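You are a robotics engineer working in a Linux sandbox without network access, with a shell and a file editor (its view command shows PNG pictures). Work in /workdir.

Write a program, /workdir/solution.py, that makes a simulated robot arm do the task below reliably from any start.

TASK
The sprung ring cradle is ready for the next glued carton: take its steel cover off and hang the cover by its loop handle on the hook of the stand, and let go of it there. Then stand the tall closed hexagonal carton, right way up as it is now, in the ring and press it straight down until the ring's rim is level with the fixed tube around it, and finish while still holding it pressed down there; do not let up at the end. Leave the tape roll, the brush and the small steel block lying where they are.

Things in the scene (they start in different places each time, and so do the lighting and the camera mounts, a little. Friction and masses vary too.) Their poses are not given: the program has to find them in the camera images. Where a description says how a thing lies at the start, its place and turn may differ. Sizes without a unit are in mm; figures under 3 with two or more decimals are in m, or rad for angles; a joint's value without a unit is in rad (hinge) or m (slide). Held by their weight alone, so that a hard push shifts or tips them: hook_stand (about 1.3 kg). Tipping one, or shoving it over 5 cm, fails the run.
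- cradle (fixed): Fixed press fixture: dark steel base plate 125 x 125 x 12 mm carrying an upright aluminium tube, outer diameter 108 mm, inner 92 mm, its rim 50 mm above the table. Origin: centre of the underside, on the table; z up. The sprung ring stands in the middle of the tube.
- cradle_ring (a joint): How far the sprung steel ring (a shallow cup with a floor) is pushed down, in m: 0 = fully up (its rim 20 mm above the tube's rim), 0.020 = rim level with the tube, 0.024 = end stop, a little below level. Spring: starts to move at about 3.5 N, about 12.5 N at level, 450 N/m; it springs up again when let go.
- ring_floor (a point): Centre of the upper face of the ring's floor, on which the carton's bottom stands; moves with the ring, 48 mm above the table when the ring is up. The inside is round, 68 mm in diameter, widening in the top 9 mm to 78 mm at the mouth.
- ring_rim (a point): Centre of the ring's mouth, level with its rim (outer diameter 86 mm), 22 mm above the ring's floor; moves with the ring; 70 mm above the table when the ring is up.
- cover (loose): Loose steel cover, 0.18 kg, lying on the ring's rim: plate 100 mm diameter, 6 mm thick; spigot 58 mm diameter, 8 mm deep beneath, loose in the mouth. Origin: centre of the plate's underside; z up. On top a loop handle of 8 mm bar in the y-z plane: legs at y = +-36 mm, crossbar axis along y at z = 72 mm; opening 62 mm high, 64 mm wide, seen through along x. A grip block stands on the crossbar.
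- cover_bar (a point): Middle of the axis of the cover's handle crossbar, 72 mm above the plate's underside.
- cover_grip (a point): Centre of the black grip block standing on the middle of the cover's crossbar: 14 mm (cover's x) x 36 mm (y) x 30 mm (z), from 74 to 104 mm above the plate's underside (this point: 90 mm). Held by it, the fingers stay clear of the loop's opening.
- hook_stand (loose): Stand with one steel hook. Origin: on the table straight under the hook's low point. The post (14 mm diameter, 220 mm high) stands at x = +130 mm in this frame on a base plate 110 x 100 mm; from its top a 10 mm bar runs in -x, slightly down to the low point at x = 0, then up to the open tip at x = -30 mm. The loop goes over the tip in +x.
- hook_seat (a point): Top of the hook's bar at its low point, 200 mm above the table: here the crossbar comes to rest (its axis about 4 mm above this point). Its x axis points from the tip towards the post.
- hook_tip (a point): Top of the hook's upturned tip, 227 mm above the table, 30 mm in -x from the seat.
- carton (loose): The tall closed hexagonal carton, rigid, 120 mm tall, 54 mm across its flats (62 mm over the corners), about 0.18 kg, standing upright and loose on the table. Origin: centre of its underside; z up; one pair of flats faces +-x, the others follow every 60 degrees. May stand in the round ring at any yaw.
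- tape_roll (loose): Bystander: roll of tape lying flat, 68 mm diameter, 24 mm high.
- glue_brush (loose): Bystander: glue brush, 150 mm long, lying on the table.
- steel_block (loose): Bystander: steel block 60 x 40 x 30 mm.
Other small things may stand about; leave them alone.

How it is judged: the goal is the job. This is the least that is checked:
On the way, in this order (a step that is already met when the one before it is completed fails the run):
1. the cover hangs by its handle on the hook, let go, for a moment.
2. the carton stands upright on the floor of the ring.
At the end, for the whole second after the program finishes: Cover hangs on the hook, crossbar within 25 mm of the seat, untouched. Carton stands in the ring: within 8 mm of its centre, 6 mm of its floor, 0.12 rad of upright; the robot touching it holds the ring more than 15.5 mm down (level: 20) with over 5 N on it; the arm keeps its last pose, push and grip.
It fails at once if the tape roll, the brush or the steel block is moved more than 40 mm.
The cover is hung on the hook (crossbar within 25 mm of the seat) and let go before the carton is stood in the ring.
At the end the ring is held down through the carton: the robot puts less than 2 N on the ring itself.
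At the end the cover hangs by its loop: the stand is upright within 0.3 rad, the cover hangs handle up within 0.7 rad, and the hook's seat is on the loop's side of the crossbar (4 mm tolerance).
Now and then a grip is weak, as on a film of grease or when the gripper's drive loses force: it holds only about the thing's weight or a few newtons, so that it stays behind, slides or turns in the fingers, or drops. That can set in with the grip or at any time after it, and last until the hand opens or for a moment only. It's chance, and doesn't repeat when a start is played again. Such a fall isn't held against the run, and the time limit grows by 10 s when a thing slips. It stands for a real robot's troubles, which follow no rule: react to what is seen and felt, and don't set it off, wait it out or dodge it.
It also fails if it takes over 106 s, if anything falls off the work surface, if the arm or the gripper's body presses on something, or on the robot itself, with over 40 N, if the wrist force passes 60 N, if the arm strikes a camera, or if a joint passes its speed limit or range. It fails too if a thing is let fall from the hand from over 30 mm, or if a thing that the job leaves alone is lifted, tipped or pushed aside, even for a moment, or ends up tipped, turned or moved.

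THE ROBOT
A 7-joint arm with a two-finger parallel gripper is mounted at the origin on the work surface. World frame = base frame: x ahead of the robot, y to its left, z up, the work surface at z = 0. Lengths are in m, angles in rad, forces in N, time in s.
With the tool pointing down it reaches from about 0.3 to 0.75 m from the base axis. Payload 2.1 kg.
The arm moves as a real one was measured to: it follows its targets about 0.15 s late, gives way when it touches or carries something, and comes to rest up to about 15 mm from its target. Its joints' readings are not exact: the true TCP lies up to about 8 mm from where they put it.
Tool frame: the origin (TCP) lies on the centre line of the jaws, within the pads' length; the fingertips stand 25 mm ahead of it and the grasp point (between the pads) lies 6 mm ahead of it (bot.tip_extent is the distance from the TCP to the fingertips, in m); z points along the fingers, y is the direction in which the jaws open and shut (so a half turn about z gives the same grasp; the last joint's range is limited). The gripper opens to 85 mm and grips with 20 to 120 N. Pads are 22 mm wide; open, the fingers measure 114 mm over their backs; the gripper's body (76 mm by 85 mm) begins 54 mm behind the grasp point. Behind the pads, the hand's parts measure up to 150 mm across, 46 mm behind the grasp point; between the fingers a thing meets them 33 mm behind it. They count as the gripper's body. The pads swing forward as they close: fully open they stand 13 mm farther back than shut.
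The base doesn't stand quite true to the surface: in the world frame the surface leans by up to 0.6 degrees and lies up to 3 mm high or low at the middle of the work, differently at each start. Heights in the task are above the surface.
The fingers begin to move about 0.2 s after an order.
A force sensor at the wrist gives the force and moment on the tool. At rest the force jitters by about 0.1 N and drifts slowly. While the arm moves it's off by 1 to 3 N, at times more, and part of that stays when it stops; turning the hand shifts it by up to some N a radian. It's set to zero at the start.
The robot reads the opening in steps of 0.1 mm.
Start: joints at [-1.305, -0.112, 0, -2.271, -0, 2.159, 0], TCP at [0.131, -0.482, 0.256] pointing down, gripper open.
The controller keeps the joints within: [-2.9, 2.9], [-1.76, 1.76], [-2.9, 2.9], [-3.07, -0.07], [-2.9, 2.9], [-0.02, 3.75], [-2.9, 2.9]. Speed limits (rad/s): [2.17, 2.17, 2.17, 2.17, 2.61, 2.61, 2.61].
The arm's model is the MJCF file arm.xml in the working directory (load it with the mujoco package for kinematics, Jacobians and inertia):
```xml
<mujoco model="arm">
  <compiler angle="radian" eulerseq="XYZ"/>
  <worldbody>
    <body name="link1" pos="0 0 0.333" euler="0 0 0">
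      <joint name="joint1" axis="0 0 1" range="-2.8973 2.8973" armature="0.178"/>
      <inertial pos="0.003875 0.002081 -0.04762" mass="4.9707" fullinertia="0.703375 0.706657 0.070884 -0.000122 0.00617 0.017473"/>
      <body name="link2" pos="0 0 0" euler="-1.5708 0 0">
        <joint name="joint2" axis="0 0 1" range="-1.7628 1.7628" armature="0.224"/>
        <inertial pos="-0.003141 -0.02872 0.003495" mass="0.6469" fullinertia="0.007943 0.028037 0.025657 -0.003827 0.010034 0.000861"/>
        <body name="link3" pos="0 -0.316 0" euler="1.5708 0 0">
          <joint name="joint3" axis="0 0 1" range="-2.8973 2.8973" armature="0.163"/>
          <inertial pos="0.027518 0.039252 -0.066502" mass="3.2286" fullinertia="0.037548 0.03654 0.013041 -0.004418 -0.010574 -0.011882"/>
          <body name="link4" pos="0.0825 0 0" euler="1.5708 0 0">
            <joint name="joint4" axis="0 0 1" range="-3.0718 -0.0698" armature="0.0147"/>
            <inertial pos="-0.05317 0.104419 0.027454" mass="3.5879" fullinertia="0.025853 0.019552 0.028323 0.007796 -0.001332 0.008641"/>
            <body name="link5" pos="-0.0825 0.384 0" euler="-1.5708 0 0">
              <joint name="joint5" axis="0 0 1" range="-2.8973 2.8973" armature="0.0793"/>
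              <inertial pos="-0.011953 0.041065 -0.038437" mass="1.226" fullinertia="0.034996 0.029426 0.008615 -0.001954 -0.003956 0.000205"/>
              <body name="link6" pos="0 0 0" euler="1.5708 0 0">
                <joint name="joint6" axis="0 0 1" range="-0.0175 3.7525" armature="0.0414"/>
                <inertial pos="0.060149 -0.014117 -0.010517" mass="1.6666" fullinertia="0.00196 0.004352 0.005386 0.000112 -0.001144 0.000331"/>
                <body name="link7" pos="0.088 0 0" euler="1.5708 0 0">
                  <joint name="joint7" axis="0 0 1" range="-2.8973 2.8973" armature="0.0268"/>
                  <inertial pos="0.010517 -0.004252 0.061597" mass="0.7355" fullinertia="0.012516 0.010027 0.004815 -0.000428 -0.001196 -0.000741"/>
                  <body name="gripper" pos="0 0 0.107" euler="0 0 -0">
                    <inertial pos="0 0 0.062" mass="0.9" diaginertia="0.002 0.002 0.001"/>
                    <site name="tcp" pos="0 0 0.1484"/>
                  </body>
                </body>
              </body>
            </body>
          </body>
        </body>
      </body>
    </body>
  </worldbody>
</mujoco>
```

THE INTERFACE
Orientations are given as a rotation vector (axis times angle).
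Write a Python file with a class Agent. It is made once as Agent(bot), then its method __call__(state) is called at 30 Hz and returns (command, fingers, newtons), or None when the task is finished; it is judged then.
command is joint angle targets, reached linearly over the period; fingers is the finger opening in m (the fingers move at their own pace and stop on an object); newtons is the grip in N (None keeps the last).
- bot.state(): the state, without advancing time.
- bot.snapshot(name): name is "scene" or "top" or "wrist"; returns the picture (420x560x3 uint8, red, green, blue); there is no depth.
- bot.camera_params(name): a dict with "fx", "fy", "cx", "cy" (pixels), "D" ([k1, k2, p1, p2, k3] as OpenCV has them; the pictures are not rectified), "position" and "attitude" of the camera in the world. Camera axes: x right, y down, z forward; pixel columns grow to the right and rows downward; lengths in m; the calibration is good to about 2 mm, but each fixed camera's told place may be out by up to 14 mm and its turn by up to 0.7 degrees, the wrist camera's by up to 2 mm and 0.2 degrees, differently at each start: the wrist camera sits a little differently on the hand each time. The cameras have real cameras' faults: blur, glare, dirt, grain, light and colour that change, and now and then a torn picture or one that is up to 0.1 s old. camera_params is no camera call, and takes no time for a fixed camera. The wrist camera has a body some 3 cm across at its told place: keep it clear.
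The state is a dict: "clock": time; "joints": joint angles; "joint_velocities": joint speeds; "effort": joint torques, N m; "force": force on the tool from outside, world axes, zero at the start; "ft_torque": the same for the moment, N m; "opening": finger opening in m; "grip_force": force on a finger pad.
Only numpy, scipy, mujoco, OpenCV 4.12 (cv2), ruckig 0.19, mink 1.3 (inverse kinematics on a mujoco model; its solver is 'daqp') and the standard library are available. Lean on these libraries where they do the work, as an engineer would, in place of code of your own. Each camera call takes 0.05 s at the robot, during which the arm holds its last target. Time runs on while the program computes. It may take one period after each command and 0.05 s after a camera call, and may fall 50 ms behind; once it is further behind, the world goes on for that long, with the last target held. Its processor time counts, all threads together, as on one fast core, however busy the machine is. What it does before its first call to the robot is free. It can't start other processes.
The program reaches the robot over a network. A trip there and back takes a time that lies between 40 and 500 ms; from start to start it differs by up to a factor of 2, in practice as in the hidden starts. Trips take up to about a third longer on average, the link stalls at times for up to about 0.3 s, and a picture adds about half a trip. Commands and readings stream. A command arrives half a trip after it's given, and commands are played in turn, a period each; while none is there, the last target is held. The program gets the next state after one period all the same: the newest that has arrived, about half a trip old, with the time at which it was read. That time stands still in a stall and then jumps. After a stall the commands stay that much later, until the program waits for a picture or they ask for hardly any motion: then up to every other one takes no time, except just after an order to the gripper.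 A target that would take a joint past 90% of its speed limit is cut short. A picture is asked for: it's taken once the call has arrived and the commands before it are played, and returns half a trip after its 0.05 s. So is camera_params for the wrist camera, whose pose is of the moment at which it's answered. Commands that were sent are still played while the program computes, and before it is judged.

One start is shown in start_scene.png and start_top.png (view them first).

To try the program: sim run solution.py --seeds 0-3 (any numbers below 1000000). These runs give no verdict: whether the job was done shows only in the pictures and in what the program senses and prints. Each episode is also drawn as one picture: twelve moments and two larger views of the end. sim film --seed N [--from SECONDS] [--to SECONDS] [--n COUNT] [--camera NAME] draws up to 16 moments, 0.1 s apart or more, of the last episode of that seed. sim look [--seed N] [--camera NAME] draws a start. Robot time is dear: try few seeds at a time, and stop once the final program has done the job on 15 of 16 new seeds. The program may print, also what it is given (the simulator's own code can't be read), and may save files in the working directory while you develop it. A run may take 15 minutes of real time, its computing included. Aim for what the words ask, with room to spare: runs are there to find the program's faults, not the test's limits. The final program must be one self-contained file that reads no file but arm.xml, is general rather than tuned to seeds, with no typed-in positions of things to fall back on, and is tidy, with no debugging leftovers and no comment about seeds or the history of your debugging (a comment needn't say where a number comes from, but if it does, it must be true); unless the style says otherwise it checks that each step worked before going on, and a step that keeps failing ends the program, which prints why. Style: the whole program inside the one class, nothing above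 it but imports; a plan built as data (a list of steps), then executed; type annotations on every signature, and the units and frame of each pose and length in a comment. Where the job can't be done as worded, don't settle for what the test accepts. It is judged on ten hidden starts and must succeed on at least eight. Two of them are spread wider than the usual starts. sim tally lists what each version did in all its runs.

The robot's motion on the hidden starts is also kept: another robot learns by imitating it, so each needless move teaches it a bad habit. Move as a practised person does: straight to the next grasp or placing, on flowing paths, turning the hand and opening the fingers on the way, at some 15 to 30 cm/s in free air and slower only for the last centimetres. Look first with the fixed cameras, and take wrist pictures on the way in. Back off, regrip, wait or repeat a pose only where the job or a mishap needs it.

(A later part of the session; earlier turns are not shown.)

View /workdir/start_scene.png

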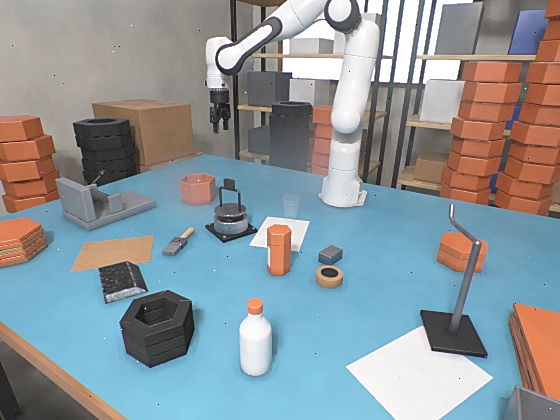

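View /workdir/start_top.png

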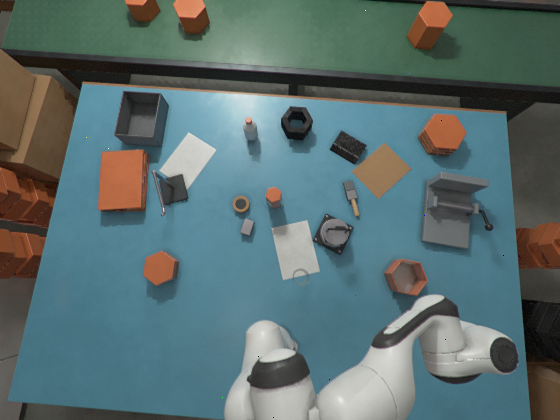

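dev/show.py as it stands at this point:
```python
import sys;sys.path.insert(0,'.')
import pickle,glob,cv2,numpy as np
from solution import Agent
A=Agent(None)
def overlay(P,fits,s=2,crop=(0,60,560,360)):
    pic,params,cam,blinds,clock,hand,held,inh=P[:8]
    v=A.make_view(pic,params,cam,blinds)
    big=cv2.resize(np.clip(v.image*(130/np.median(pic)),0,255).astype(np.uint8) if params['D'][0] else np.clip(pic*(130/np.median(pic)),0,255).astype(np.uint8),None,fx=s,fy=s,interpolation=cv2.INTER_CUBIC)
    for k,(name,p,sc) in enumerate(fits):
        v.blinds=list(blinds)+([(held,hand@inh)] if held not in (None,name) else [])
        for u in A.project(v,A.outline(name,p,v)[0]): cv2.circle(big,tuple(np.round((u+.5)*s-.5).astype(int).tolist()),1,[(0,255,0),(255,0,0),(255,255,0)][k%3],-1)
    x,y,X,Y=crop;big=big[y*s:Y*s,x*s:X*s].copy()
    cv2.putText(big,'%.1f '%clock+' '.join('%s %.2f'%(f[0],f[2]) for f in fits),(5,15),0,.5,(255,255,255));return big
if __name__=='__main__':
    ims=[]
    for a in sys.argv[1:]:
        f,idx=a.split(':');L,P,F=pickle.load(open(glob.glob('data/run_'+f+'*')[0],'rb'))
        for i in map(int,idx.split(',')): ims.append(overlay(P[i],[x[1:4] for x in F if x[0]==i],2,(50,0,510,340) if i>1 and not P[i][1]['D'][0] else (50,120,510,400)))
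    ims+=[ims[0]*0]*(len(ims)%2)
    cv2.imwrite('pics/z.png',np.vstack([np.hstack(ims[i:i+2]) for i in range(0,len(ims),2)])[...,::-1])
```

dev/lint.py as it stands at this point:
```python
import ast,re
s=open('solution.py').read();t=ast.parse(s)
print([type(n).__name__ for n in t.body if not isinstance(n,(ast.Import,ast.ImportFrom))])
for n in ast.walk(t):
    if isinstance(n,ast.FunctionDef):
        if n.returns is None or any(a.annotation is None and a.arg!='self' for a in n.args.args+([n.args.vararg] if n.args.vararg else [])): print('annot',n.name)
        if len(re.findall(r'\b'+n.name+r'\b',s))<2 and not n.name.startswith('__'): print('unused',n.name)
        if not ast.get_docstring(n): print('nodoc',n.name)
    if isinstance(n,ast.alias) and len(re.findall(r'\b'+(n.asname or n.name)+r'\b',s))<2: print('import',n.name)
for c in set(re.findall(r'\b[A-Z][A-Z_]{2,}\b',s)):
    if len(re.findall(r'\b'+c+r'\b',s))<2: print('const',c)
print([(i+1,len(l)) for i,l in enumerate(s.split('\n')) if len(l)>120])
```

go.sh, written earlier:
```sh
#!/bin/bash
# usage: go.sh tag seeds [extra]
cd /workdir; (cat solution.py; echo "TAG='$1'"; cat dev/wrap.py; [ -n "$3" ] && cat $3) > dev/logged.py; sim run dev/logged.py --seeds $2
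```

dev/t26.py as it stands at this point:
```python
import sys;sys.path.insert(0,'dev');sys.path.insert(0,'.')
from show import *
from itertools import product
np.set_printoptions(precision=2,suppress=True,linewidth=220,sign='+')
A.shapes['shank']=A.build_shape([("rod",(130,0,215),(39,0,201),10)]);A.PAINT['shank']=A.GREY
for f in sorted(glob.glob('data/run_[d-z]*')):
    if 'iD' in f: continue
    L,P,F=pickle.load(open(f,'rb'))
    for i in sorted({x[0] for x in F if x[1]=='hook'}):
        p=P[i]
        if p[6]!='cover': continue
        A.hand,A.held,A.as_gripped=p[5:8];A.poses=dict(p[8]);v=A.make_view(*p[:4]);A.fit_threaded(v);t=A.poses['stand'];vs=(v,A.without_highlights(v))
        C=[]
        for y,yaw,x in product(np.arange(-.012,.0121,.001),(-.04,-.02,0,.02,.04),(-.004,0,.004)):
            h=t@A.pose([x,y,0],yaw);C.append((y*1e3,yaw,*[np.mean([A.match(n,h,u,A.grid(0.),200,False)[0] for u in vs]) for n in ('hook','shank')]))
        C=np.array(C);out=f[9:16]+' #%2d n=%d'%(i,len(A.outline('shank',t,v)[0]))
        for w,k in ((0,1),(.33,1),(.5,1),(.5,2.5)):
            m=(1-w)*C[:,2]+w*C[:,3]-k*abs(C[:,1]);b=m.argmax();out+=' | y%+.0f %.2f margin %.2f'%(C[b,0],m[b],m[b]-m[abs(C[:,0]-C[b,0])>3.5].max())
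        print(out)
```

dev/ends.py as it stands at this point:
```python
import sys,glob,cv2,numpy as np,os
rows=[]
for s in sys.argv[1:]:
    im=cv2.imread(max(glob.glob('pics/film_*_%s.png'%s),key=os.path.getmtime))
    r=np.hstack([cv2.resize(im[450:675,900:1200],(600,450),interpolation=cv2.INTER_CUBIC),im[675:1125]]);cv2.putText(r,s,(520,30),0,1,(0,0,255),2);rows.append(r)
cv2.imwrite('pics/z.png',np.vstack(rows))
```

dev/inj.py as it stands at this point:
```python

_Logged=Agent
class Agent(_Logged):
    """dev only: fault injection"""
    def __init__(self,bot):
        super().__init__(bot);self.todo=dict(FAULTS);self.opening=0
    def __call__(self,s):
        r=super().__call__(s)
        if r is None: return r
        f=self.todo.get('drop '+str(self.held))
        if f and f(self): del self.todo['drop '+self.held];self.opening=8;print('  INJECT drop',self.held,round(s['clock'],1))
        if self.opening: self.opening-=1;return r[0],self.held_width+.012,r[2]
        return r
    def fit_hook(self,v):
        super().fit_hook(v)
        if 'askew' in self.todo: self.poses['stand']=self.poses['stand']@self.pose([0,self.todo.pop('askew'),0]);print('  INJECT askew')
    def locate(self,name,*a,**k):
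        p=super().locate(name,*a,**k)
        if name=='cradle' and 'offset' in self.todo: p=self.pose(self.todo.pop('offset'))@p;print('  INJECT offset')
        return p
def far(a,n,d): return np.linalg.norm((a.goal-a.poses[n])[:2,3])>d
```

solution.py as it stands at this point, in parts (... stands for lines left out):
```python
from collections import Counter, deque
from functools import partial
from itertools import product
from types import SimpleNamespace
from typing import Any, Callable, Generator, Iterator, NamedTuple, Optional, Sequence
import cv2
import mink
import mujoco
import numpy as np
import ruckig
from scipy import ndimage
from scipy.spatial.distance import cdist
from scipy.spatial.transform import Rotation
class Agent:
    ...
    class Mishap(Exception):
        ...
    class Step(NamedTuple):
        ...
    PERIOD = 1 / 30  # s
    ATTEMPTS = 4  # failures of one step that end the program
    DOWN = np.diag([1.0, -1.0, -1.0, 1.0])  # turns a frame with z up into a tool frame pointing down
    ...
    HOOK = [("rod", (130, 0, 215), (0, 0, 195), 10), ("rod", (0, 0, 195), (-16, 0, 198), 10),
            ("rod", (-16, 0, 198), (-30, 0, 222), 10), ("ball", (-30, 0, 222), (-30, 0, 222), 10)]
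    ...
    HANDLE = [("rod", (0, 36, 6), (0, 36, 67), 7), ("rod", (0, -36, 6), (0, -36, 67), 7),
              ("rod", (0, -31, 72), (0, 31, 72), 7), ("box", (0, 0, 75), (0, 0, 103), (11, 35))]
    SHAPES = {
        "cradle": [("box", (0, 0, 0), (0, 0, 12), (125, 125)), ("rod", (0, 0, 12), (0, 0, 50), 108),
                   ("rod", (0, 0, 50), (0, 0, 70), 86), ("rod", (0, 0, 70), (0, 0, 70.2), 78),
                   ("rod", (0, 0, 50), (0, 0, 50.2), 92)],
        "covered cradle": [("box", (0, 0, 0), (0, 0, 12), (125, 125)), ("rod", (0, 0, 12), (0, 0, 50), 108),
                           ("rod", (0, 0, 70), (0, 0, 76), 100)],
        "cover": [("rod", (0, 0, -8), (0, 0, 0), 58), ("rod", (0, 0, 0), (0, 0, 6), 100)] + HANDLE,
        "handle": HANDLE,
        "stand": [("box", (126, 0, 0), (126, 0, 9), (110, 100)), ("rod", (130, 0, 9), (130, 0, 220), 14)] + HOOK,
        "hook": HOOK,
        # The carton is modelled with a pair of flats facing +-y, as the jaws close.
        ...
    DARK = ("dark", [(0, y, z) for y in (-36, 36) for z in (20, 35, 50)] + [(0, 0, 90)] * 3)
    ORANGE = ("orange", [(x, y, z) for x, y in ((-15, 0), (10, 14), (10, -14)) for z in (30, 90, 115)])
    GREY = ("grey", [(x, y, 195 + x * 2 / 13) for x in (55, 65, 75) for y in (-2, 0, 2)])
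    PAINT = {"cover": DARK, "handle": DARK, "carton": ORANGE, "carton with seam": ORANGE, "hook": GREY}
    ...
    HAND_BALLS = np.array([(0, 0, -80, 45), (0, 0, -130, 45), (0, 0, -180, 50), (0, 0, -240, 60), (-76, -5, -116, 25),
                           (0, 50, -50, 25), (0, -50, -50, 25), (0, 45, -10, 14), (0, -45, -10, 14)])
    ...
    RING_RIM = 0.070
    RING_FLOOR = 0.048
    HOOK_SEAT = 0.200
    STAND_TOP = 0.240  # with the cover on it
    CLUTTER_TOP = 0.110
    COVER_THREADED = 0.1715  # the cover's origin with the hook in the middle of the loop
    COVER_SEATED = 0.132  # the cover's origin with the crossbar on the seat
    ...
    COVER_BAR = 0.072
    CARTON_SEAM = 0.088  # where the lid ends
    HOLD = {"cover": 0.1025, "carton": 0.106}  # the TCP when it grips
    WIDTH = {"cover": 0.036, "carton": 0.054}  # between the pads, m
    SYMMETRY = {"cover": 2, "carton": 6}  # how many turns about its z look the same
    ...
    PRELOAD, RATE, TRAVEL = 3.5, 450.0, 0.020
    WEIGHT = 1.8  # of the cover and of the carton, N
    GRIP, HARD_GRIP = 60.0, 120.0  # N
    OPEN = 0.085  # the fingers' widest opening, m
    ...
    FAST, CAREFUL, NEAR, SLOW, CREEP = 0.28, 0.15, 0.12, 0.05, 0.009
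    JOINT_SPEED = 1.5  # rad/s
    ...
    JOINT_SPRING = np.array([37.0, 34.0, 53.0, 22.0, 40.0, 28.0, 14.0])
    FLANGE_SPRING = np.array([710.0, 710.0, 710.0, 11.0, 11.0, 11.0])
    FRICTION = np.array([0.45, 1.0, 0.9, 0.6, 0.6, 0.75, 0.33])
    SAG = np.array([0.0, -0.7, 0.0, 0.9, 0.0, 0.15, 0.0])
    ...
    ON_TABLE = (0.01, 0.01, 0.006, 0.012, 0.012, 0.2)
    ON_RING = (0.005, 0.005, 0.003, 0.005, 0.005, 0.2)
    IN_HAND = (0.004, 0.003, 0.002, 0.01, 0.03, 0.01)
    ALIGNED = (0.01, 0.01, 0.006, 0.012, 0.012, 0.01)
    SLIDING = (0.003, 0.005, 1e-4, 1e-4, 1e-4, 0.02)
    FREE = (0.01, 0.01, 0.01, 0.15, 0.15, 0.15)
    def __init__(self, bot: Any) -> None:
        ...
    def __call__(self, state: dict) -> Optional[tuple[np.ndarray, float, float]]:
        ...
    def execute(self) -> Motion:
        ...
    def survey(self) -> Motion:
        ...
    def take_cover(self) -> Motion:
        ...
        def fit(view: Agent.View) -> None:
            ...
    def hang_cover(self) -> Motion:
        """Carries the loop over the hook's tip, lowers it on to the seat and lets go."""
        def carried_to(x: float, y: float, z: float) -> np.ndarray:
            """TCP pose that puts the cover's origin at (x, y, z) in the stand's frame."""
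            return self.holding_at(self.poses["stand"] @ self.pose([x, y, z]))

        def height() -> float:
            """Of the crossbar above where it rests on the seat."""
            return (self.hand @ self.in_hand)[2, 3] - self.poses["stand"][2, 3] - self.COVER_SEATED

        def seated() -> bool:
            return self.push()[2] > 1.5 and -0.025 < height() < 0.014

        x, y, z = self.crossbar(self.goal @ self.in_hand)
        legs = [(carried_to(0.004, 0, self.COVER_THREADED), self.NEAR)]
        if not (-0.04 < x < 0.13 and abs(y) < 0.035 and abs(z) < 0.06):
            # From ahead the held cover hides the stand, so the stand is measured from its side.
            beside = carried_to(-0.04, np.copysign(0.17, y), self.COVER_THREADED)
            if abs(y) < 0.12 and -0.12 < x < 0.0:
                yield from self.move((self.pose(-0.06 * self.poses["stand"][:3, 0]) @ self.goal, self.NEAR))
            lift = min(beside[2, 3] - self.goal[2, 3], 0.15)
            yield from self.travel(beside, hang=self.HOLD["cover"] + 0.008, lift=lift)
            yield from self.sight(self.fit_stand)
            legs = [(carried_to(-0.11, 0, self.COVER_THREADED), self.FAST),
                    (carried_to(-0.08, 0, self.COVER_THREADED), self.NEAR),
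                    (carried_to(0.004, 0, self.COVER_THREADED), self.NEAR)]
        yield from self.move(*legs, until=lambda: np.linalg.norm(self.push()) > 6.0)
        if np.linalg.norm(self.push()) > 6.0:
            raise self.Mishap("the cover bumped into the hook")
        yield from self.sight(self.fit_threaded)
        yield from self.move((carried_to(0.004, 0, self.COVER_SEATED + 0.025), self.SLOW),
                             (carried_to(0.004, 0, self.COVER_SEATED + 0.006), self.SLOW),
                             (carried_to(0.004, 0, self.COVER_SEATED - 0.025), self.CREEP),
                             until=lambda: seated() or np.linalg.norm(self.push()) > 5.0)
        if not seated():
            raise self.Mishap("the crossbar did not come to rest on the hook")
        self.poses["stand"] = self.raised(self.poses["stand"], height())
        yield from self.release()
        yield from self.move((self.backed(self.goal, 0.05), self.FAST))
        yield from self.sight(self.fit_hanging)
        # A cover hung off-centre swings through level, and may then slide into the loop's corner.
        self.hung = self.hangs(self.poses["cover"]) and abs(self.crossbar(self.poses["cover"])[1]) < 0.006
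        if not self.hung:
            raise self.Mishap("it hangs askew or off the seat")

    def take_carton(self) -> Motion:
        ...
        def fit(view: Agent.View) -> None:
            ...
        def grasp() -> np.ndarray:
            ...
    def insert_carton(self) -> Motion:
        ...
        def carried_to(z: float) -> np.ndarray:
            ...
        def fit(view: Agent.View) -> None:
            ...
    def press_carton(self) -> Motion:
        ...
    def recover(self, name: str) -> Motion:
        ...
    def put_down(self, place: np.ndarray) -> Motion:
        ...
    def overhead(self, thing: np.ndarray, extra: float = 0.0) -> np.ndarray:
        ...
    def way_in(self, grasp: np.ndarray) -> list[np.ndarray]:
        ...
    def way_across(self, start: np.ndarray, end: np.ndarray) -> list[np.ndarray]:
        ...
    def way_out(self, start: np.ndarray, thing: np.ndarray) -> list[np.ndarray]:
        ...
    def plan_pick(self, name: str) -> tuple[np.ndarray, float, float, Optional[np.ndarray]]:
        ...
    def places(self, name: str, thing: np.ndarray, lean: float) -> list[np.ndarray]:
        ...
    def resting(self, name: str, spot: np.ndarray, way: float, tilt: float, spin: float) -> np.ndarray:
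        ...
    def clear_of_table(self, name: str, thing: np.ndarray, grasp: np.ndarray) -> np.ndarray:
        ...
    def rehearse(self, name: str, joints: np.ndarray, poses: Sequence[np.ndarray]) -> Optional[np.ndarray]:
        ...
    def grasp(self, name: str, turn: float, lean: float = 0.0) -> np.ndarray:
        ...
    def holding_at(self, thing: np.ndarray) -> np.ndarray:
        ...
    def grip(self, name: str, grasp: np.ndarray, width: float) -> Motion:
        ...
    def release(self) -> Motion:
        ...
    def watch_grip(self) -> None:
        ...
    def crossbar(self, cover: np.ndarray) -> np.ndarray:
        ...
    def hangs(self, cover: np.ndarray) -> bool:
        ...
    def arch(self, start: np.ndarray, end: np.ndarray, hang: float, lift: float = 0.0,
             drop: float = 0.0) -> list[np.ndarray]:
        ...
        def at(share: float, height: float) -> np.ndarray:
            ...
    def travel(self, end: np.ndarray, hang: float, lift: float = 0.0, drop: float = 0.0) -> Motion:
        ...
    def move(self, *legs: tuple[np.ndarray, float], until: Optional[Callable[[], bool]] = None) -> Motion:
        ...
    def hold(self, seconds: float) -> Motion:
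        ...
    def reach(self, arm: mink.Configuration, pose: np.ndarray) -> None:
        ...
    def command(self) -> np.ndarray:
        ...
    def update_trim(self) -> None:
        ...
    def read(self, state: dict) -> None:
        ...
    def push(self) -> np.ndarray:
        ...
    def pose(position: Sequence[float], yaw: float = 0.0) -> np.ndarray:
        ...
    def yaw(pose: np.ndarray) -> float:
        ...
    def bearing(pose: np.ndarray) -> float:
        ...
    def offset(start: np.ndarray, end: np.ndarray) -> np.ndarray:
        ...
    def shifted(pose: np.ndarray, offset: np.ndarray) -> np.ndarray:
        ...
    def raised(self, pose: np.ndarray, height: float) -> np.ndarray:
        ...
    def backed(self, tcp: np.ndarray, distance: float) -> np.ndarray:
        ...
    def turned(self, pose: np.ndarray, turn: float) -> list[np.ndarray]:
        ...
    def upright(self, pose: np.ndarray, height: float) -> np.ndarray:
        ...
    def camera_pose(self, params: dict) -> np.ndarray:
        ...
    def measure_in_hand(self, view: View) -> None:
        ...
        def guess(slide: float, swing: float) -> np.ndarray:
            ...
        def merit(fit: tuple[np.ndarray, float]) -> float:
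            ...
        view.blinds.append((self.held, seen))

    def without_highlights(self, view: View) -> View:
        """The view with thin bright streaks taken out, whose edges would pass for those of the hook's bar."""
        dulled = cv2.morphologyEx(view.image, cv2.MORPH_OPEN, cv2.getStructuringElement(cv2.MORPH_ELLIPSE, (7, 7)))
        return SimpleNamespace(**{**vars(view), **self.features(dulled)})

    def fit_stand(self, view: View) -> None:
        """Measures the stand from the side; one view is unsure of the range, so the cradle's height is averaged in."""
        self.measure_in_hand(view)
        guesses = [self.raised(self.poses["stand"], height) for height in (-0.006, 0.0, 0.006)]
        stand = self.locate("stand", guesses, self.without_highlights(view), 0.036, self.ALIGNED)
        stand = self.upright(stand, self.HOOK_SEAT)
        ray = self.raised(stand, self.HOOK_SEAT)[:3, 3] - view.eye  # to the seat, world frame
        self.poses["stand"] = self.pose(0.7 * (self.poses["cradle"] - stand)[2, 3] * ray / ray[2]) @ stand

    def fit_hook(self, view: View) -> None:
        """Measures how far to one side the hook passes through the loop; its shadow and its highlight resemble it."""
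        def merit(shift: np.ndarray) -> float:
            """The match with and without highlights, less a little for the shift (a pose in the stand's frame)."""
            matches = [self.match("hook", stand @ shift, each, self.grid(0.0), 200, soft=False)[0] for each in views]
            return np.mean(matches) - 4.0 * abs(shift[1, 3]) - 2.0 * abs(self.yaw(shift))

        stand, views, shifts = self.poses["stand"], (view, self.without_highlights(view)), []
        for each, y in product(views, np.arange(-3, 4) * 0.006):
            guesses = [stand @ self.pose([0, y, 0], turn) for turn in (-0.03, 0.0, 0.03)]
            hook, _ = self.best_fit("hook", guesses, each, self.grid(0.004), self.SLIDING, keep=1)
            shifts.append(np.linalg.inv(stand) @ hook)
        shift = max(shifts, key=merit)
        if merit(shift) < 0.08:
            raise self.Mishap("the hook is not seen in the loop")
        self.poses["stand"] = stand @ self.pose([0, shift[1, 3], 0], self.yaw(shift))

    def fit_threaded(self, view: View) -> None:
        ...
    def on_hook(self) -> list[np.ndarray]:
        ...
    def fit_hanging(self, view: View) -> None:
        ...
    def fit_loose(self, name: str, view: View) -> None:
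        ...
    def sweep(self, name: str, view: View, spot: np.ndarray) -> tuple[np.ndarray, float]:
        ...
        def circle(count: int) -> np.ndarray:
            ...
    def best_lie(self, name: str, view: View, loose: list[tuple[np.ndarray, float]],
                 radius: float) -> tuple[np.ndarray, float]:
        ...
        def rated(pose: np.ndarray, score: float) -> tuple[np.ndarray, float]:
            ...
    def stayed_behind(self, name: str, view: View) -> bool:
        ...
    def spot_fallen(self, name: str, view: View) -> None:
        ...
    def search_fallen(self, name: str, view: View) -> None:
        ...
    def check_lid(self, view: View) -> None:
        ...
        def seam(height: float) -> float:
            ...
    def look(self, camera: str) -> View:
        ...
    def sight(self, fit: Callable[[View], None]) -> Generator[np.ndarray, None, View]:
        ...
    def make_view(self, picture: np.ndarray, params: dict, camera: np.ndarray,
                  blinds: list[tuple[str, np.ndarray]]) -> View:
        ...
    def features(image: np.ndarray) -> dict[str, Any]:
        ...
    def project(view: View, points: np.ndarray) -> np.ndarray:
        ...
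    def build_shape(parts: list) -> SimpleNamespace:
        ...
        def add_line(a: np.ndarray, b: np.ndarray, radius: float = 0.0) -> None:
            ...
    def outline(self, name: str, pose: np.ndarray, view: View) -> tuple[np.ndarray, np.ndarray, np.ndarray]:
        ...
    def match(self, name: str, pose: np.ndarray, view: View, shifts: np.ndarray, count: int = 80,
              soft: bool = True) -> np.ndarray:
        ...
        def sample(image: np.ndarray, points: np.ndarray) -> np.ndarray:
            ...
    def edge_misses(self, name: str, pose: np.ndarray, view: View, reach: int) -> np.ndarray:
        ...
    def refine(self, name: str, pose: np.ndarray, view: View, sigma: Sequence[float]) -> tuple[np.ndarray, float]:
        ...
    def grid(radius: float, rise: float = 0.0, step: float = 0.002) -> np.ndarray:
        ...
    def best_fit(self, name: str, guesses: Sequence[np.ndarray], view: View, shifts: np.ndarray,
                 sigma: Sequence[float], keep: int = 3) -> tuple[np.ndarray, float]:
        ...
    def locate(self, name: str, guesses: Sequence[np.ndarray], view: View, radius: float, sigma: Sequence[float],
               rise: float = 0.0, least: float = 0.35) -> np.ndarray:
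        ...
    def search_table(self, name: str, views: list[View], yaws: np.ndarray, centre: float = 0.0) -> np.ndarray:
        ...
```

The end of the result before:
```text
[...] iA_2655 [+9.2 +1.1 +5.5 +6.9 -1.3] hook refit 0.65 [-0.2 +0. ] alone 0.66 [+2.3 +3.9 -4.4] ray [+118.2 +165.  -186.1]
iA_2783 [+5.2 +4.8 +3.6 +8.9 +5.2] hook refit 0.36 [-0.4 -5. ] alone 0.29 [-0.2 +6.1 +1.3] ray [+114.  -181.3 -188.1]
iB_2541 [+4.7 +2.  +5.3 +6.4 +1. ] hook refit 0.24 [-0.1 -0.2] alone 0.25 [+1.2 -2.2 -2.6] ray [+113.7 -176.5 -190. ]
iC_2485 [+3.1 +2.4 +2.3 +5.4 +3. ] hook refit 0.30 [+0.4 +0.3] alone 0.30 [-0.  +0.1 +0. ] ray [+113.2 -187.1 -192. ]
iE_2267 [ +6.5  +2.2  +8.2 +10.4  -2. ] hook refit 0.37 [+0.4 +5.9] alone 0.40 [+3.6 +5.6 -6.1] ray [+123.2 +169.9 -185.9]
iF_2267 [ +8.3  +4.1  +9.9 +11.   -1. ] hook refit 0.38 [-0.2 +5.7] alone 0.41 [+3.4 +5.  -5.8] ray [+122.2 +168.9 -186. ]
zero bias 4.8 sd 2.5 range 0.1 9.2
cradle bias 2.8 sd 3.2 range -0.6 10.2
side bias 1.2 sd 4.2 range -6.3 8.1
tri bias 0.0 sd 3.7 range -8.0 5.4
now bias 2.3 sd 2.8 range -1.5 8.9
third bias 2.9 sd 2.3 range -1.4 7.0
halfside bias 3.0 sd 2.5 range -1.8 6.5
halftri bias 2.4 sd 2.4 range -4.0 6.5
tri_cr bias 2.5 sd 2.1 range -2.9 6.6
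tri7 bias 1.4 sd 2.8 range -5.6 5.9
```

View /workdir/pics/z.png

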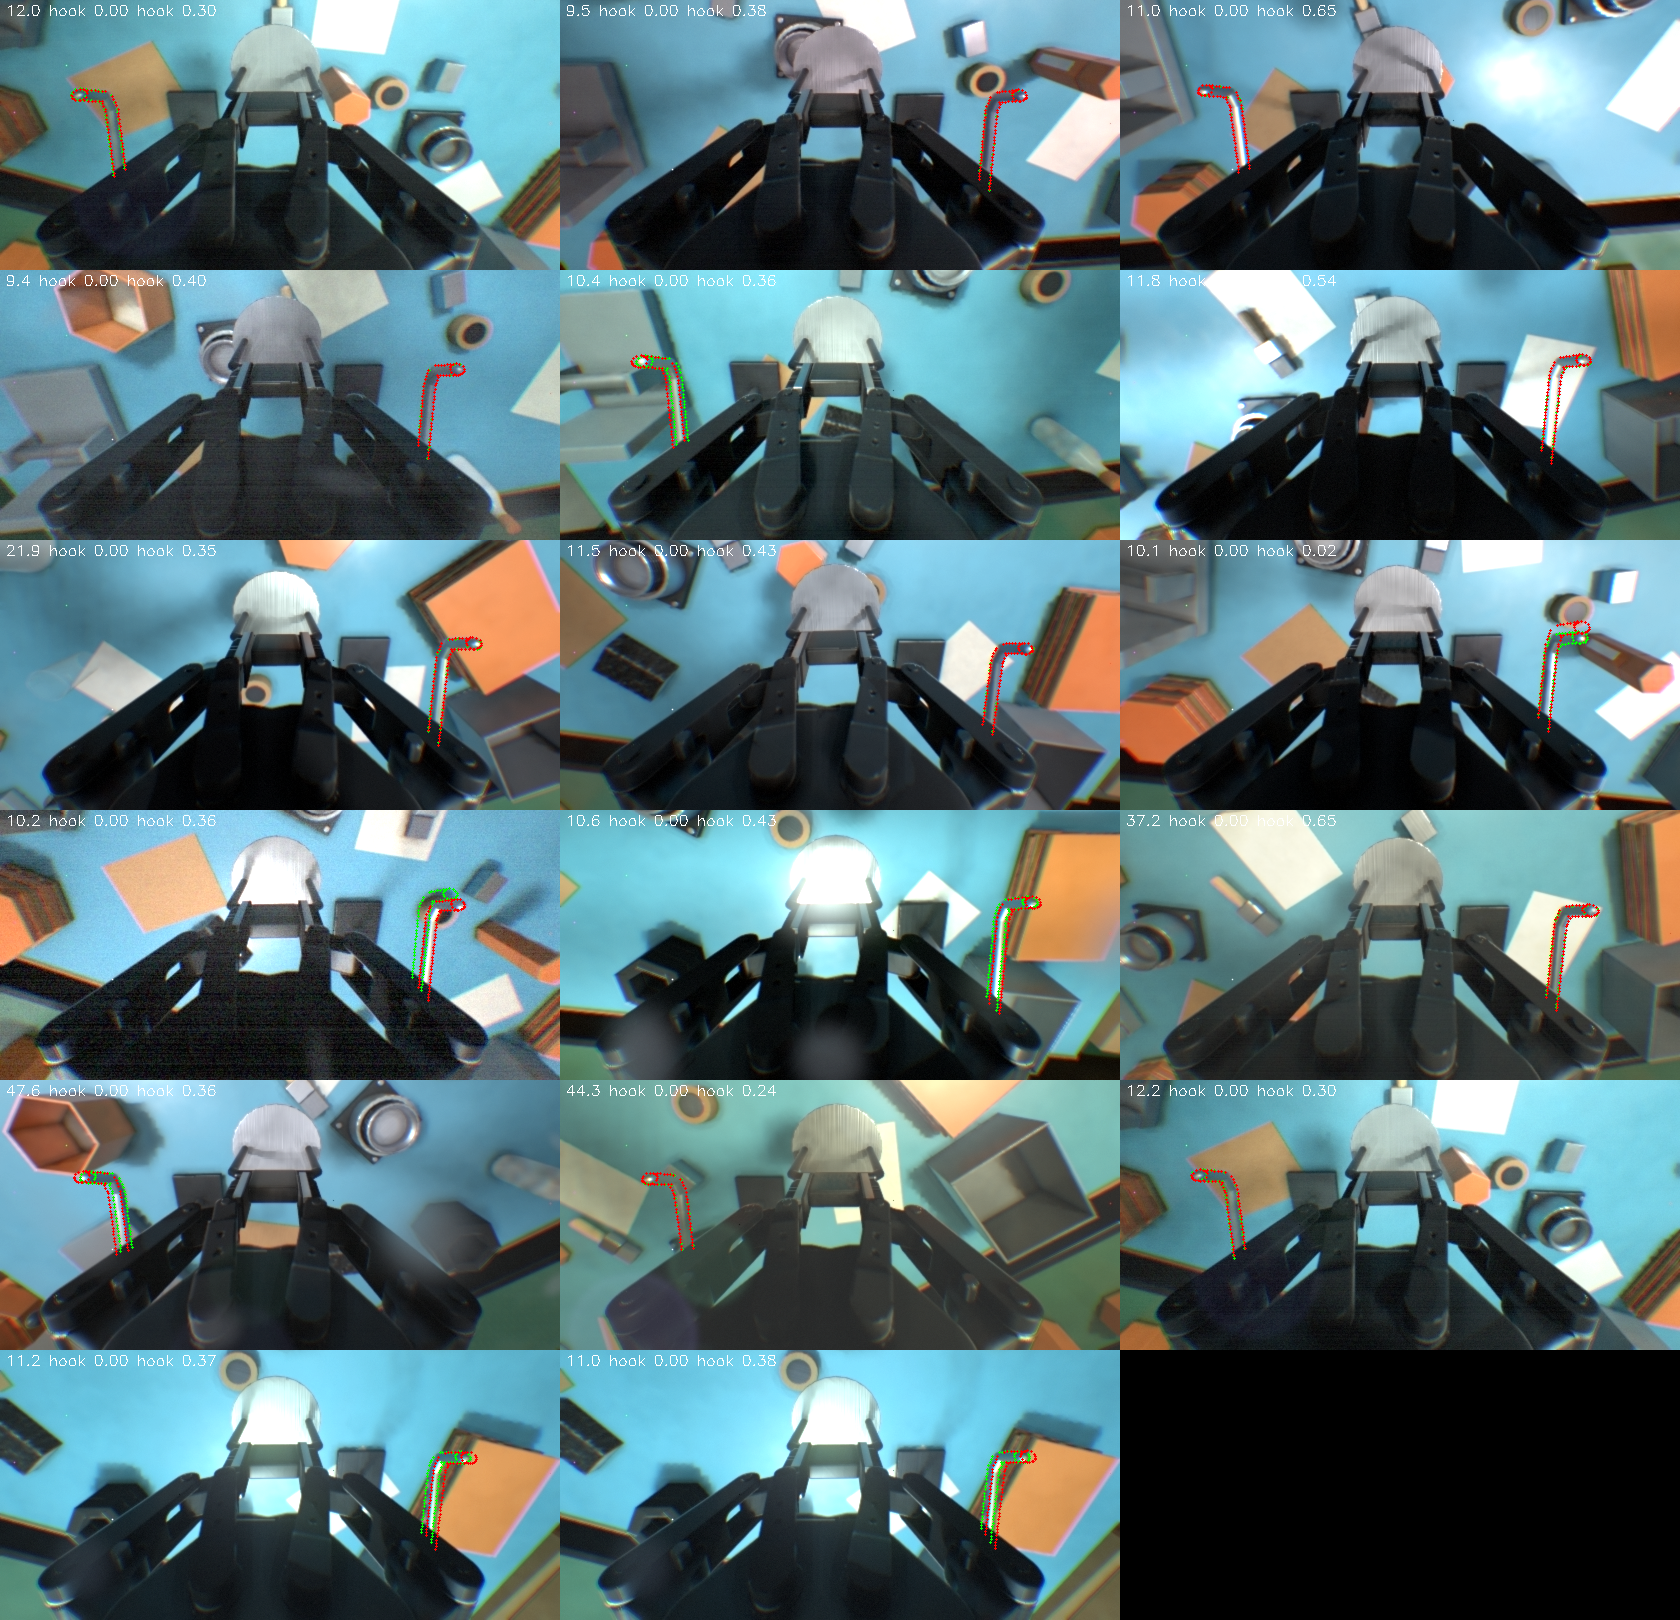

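```bash
cd /workdir && python - <<'E'
exec(open('dev/ed.py').read())
between('    def fit_stand(self','    def fit_hook(self','''    def fit_stand(self, view: View) -> None:
        """Measures the stand from the side."""
        self.measure_in_hand(view)
        view = self.without_highlights(view)
        guesses = [self.raised(self.poses["stand"], height) for height in (-0.006, 0.0, 0.006)]
        stand = self.upright(self.locate("stand", guesses, view, 0.036, self.ALIGNED), self.HOOK_SEAT)
        # The base's shadow can pass for the base; then the hook is plainly seen elsewhere.
        hook, score = self.best_fit("hook", [stand], view, self.grid(0.02), self.SLIDING)
        if score > 0.25 + max(self.match("hook", stand, view, self.grid(0.002)).max(), 0.0):
            stand = hook
        # One view is unsure of the range, so the height is averaged with the cradle's and the nominal table's.
        height = np.mean([stand[2, 3], self.poses["cradle"][2, 3], 0.0])
        ray = self.raised(stand, self.HOOK_SEAT)[:3, 3] - view.eye  # to the seat, world frame
        self.poses["stand"] = self.pose((height - stand[2, 3]) * ray / ray[2]) @ stand

''')
save()
E
cat > dev/t28.py <<'E'
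import sys;sys.path.insert(0,'dev');sys.path.insert(0,'.')
from show import *
np.set_printoptions(precision=1,suppress=True,linewidth=220,sign='+')
R=[];ims=[]
for f in sorted(glob.glob('data/run_[d-z]*')):
    if 'iD' in f: continue
    L,P,F=pickle.load(open(f,'rb'))
    for i in sorted({x[0] for x in F if x[1]=='stand'}):
        if i+2>=len(P) or P[i+1][6]!='cover' or P[i+2][6]: continue
        p=P[i];A.hand,A.held,A.as_gripped=p[5:8];A.poses=dict(p[8]);v=A.make_view(*p[:4]);A.fit_stand(v);st=A.poses['stand']
        d=A.without_highlights(v);s0=A.upright(A.locate('stand',[A.raised(p[8]['stand'],h) for h in (-.006,0,.006)],d,.036,A.ALIGNED),.2)
        g=(A.best_fit('hook',[s0],d,A.grid(.02),A.SLIDING)[1],A.match('hook',s0,d,A.grid(.002)).max())
        p=P[i+1];A.hand,A.held,A.as_gripped=p[5:8];A.fit_threaded(A.make_view(*p[:4]))
        R.append([(np.linalg.inv(st)@A.poses['stand'])[1,3]*1e3,(P[i+2][8]['stand']-st)[2,3]*1e3]);print(f[9:16],np.array(R[-1]),'%.2f vs %.2f'%g)
        ims.append(overlay(p,[('hook',A.poses['stand'],0)],2,(230,160,330,330)))
print(np.mean(R,0),np.std(R,0))
ims+=[ims[0]*0]*(-len(ims)%9)
cv2.imwrite('pics/z.png',np.vstack([np.hstack(ims[i:i+9]) for i in range(0,len(ims),9)])[...,::-1])
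E
python dev/t28.py
```

View /workdir/pics/z.png

```text
d_2485_ [+3.6 +0.4] 0.31 vs 0.24
d_2522_ [+2.9 +1.6] 0.38 vs 0.33
d_2556_ [+5.6 +4.6] 0.65 vs 0.58
d_2847_ [+2.3 +0.4] 0.40 vs 0.32
e_2396_ [+2.1 -1.4] 0.36 vs 0.38
e_2490_ [+0.7 +4.3] 0.57 vs 0.46
e_2837_ [-4.4 +4.3] 0.36 vs 0.40
e_2882_ [-3.5 +5.1] 0.45 vs 0.37
f_2396_ [+3.8 -0.3] 0.03 vs 0.09
g_2390_ [+0.3 +3.8] 0.37 vs 0.04
g_2490_ [-3.3 +6.7] 0.47 vs 0.42
iA_2655 [-4.3 +7. ] 0.65 vs 0.63
iA_2783 [+0.8 +2.5] 0.37 vs 0.42
iB_2541 [+3.3 +2.3] 0.25 vs 0.21
iC_2485 [+4.2 +1.6] 0.32 vs 0.23
iE_2267 [-0.4 +3. ] 0.35 vs 0.31
iF_2267 [+0.  +3.6] 0.38 vs 0.31
[+0.8 +2.9] [+3.  +2.3]
```

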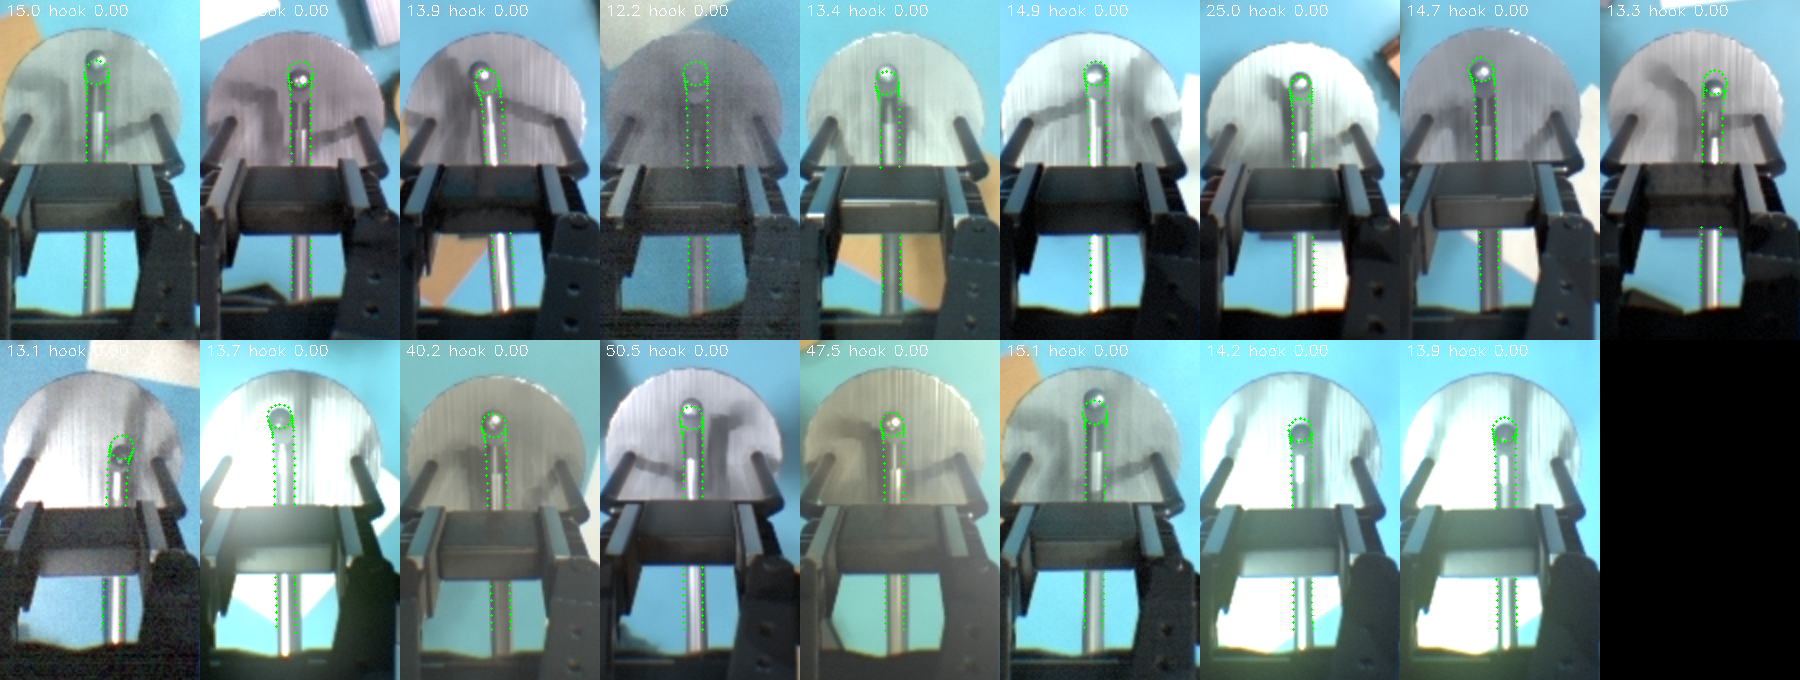

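```bash
cd /workdir && python - <<'E'
exec(open('dev/ed.py').read())
rep("if score > 0.25 + max(","if score > 0.18 + max(")
rep('''        # One view is unsure of the range, so the height is averaged with the cradle's and the nominal table's.
        height = np.mean([stand[2, 3], self.poses["cradle"][2, 3], 0.0])
''','''        # One view is unsure of the range, so the height is averaged with the cradle's and the nominal table's.
        # By touch, the hook is about 3 mm higher than that average.
        height = np.mean([stand[2, 3], self.poses["cradle"][2, 3], 0.0]) + 0.003
''')
rep('''-0.025 < height() < 0.014

''','''-0.025 < height() < 0.02

        def back_out(why: str) -> Agent.Motion:
            """Takes the loop away the way it came, so that the next try measures the stand afresh."""
            along = self.crossbar(self.goal @ self.in_hand)[0]
            yield from self.move((carried_to(along, 0, self.COVER_THREADED), self.SLOW),
                                 (carried_to(-0.13, 0, self.COVER_THREADED), self.NEAR))
            raise self.Mishap(why)

''')
rep('''            raise self.Mishap("the cover bumped into the hook")''','''            yield from back_out("the cover bumped into the hook")''')
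rep('''            raise self.Mishap("the crossbar did not come to rest on the hook")''','''            yield from back_out("the crossbar did not come to rest on the hook")''')
save()
E
sed -n 229,283p solution.py; python dev/lint.py | tail -1
cat > dev/f_F.py <<'E'

_Logged=Agent
class Agent(_Logged):
    """dev only: fault injection"""
    n=m=0
    def fit_stand(self,v):
        super().fit_stand(v);self.n+=1
        if self.n==1: self.poses['stand']=self.raised(self.poses['stand'],-.020);print('  INJECT low stand')
    def fit_threaded(self,v):
        super().fit_threaded(v);self.m+=1
        if self.m==1: self.poses['stand']=self.poses['stand']@self.pose([-.031,0,0]);print('  INJECT over tip')
E
dev/go.sh iG 408 dev/f_F.py; sim tally | tail -2
```

```text
        yield from self.grip("cover", grasp, self.WIDTH["cover"])

    def hang_cover(self) -> Motion:
        """Carries the loop over the hook's tip, lowers it on to the seat and lets go."""
        def carried_to(x: float, y: float, z: float) -> np.ndarray:
            """TCP pose that puts the cover's origin at (x, y, z) in the stand's frame."""
            return self.holding_at(self.poses["stand"] @ self.pose([x, y, z]))

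        def height() -> float:
            """Of the crossbar above where it rests on the seat."""
            return (self.hand @ self.in_hand)[2, 3] - self.poses["stand"][2, 3] - self.COVER_SEATED

        def seated() -> bool:
            return self.push()[2] > 1.5 and -0.025 < height() < 0.02

        def back_out(why: str) -> Agent.Motion:
            """Takes the loop away the way it came, so that the next try measures the stand afresh."""
            along = self.crossbar(self.goal @ self.in_hand)[0]
            yield from self.move((carried_to(along, 0, self.COVER_THREADED), self.SLOW),
                                 (carried_to(-0.13, 0, self.COVER_THREADED), self.NEAR))
            raise self.Mishap(why)

        x, y, z = self.crossbar(self.goal @ self.in_hand)
        legs = [(carried_to(0.004, 0, self.COVER_THREADED), self.NEAR)]
        if not (-0.04 < x < 0.13 and abs(y) < 0.035 and abs(z) < 0.06):
            # From ahead the held cover hides the stand, so the stand is measured from its side.
            beside = carried_to(-0.04, np.copysign(0.17, y), self.COVER_THREADED)
            if abs(y) < 0.12 and -0.12 < x < 0.0:
                yield from self.move((self.pose(-0.06 * self.poses["stand"][:3, 0]) @ self.goal, self.NEAR))
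            lift = min(beside[2, 3] - self.goal[2, 3], 0.15)
            yield from self.travel(beside, hang=self.HOLD["cover"] + 0.008, lift=lift)
            yield from self.sight(self.fit_stand)
            legs = [(carried_to(-0.11, 0, self.COVER_THREADED), self.FAST),
                    (carried_to(-0.08, 0, self.COVER_THREADED), self.NEAR),
                    (carried_to(0.004, 0, self.COVER_THREADED), self.NEAR)]
        yield from self.move(*legs, until=lambda: np.linalg.norm(self.push()) > 6.0)
        if np.linalg.norm(self.push()) > 6.0:
            yield from back_out("the cover bumped into the hook")
        yield from self.sight(self.fit_threaded)
        yield from self.move((carried_to(0.004, 0, self.COVER_SEATED + 0.025), self.SLOW),
                             (carried_to(0.004, 0, self.COVER_SEATED + 0.006), self.SLOW),
                             (carried_to(0.004, 0, self.COVER_SEATED - 0.025), self.CREEP),
                             until=lambda: seated() or np.linalg.norm(self.push()) > 5.0)
        if not seated():
            yield from back_out("the crossbar did not come to rest on the hook")
        self.poses["stand"] = self.raised(self.poses["stand"], height())
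        yield from self.release()
        yield from self.move((self.backed(self.goal, 0.05), self.FAST))
        yield from self.sight(self.fit_hanging)
        # A cover hung off-centre swings through level, and may then slide into the loop's corner.
        self.hung = self.hangs(self.poses["cover"]) and abs(self.crossbar(self.poses["cover"])[1]) < 0.006
        if not self.hung:
            raise self.Mishap("it hangs askew or off the seat")

    def take_carton(self) -> Motion:
[]
seed 408: ran (30.38 s, 3.44 s of it while the program computed)
  peaks (forces smoothed over 0.04 s; joint_speed as a share of its limit): {'wrist_N': 3.97, 'joint_speed': 0.52}
  printed:
      0.0 #1 cover 0.67 [  -5   16    0    0    0 -141] z 69.7 tilt 0.00
      6.2 #2 covered cradle 0.65 [15 -9 -7 -2 -2 17] z -6.8 tilt 0.00
      6.2 #2 handle 0.73 [-2  1  6 -1  1  5] z 69.0 tilt 0.00
      #3 in hand [-2  2  0 -1  3  1] grip 62
      10.7 #3 stand 0.63 [-4  1  7  2 -3  2] z 0.0 tilt 0.00
      10.7 #3 hook 0.44 [ 0  3  0  0  0 13] z 0.0 tilt 0.00
      INJECT low stand
      #4 in hand [-2  2  0 -2  8  0] grip 62
      #4 hook [ 0.  -0.8  0.   0.   0.   0.6] stand z -19.3
      INJECT over tip
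    21.3 s: could not hang the cover: the crossbar did not come to rest on the hook
      #5 in hand [-2  2  0 -2  7 -1] grip 62
      24.0 #5 stand 0.07 [-26 -33   6   3  -5   0] z -13.6 tilt 0.01
      #6 in hand [-2  2  1 -2  7 -1] grip 62
      24.9 #6 stand 0.05 [-26 -36   6   2  -3   0] z -13.0 tilt 0.00
    24.9 s: could not hang the cover: the stand is not seen where it should be
      #7 in hand [-2  2  0 -2  8 -1] grip 62
      26.0 #7 stand 0.08 [-33 -39   3  -1   3   0] z -16.1 tilt 0.00
      #8 in hand [-2  2  0 -2  8 -1] grip 62
      27.0 #8 stand 0.08 [-33 -39   3  -1   3   0] z -16.5 tilt 0.00
    27.0 s: could not hang the cover: the stand is not seen where it should be
      #9 in hand [-2  2  0 -2  8 -1] grip 62
      28.0 #9 stand 0.07 [-35 -39   0  -1   1  -1] z -19.0 tilt 0.00
      #10 in hand [-2  2  0 -2  9 -1] grip 62
      28.8 #10 stand 0.08 [-38 -24   8   4  -3   3] z -11.0 tilt 0.00
    28.8 s: could not hang the cover: the stand is not seen where it should be
    Giving up: 'hang the cover' failed 4 times.
      end: push [0. 0. 0.] depth -110.9 lag 12 grip 62
    data/run_iG_2490_0091.pkl
seed 408 drawn, picture: /workdir/pics/film_74_408.png
1 run
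version 24, dev/logged.py: 1 runs, on seeds 408; peak wrist force 4 N, highest fall 0 mm, largest shift of a thing to be left alone 0 mm
The program as it stands hasn't run.
```

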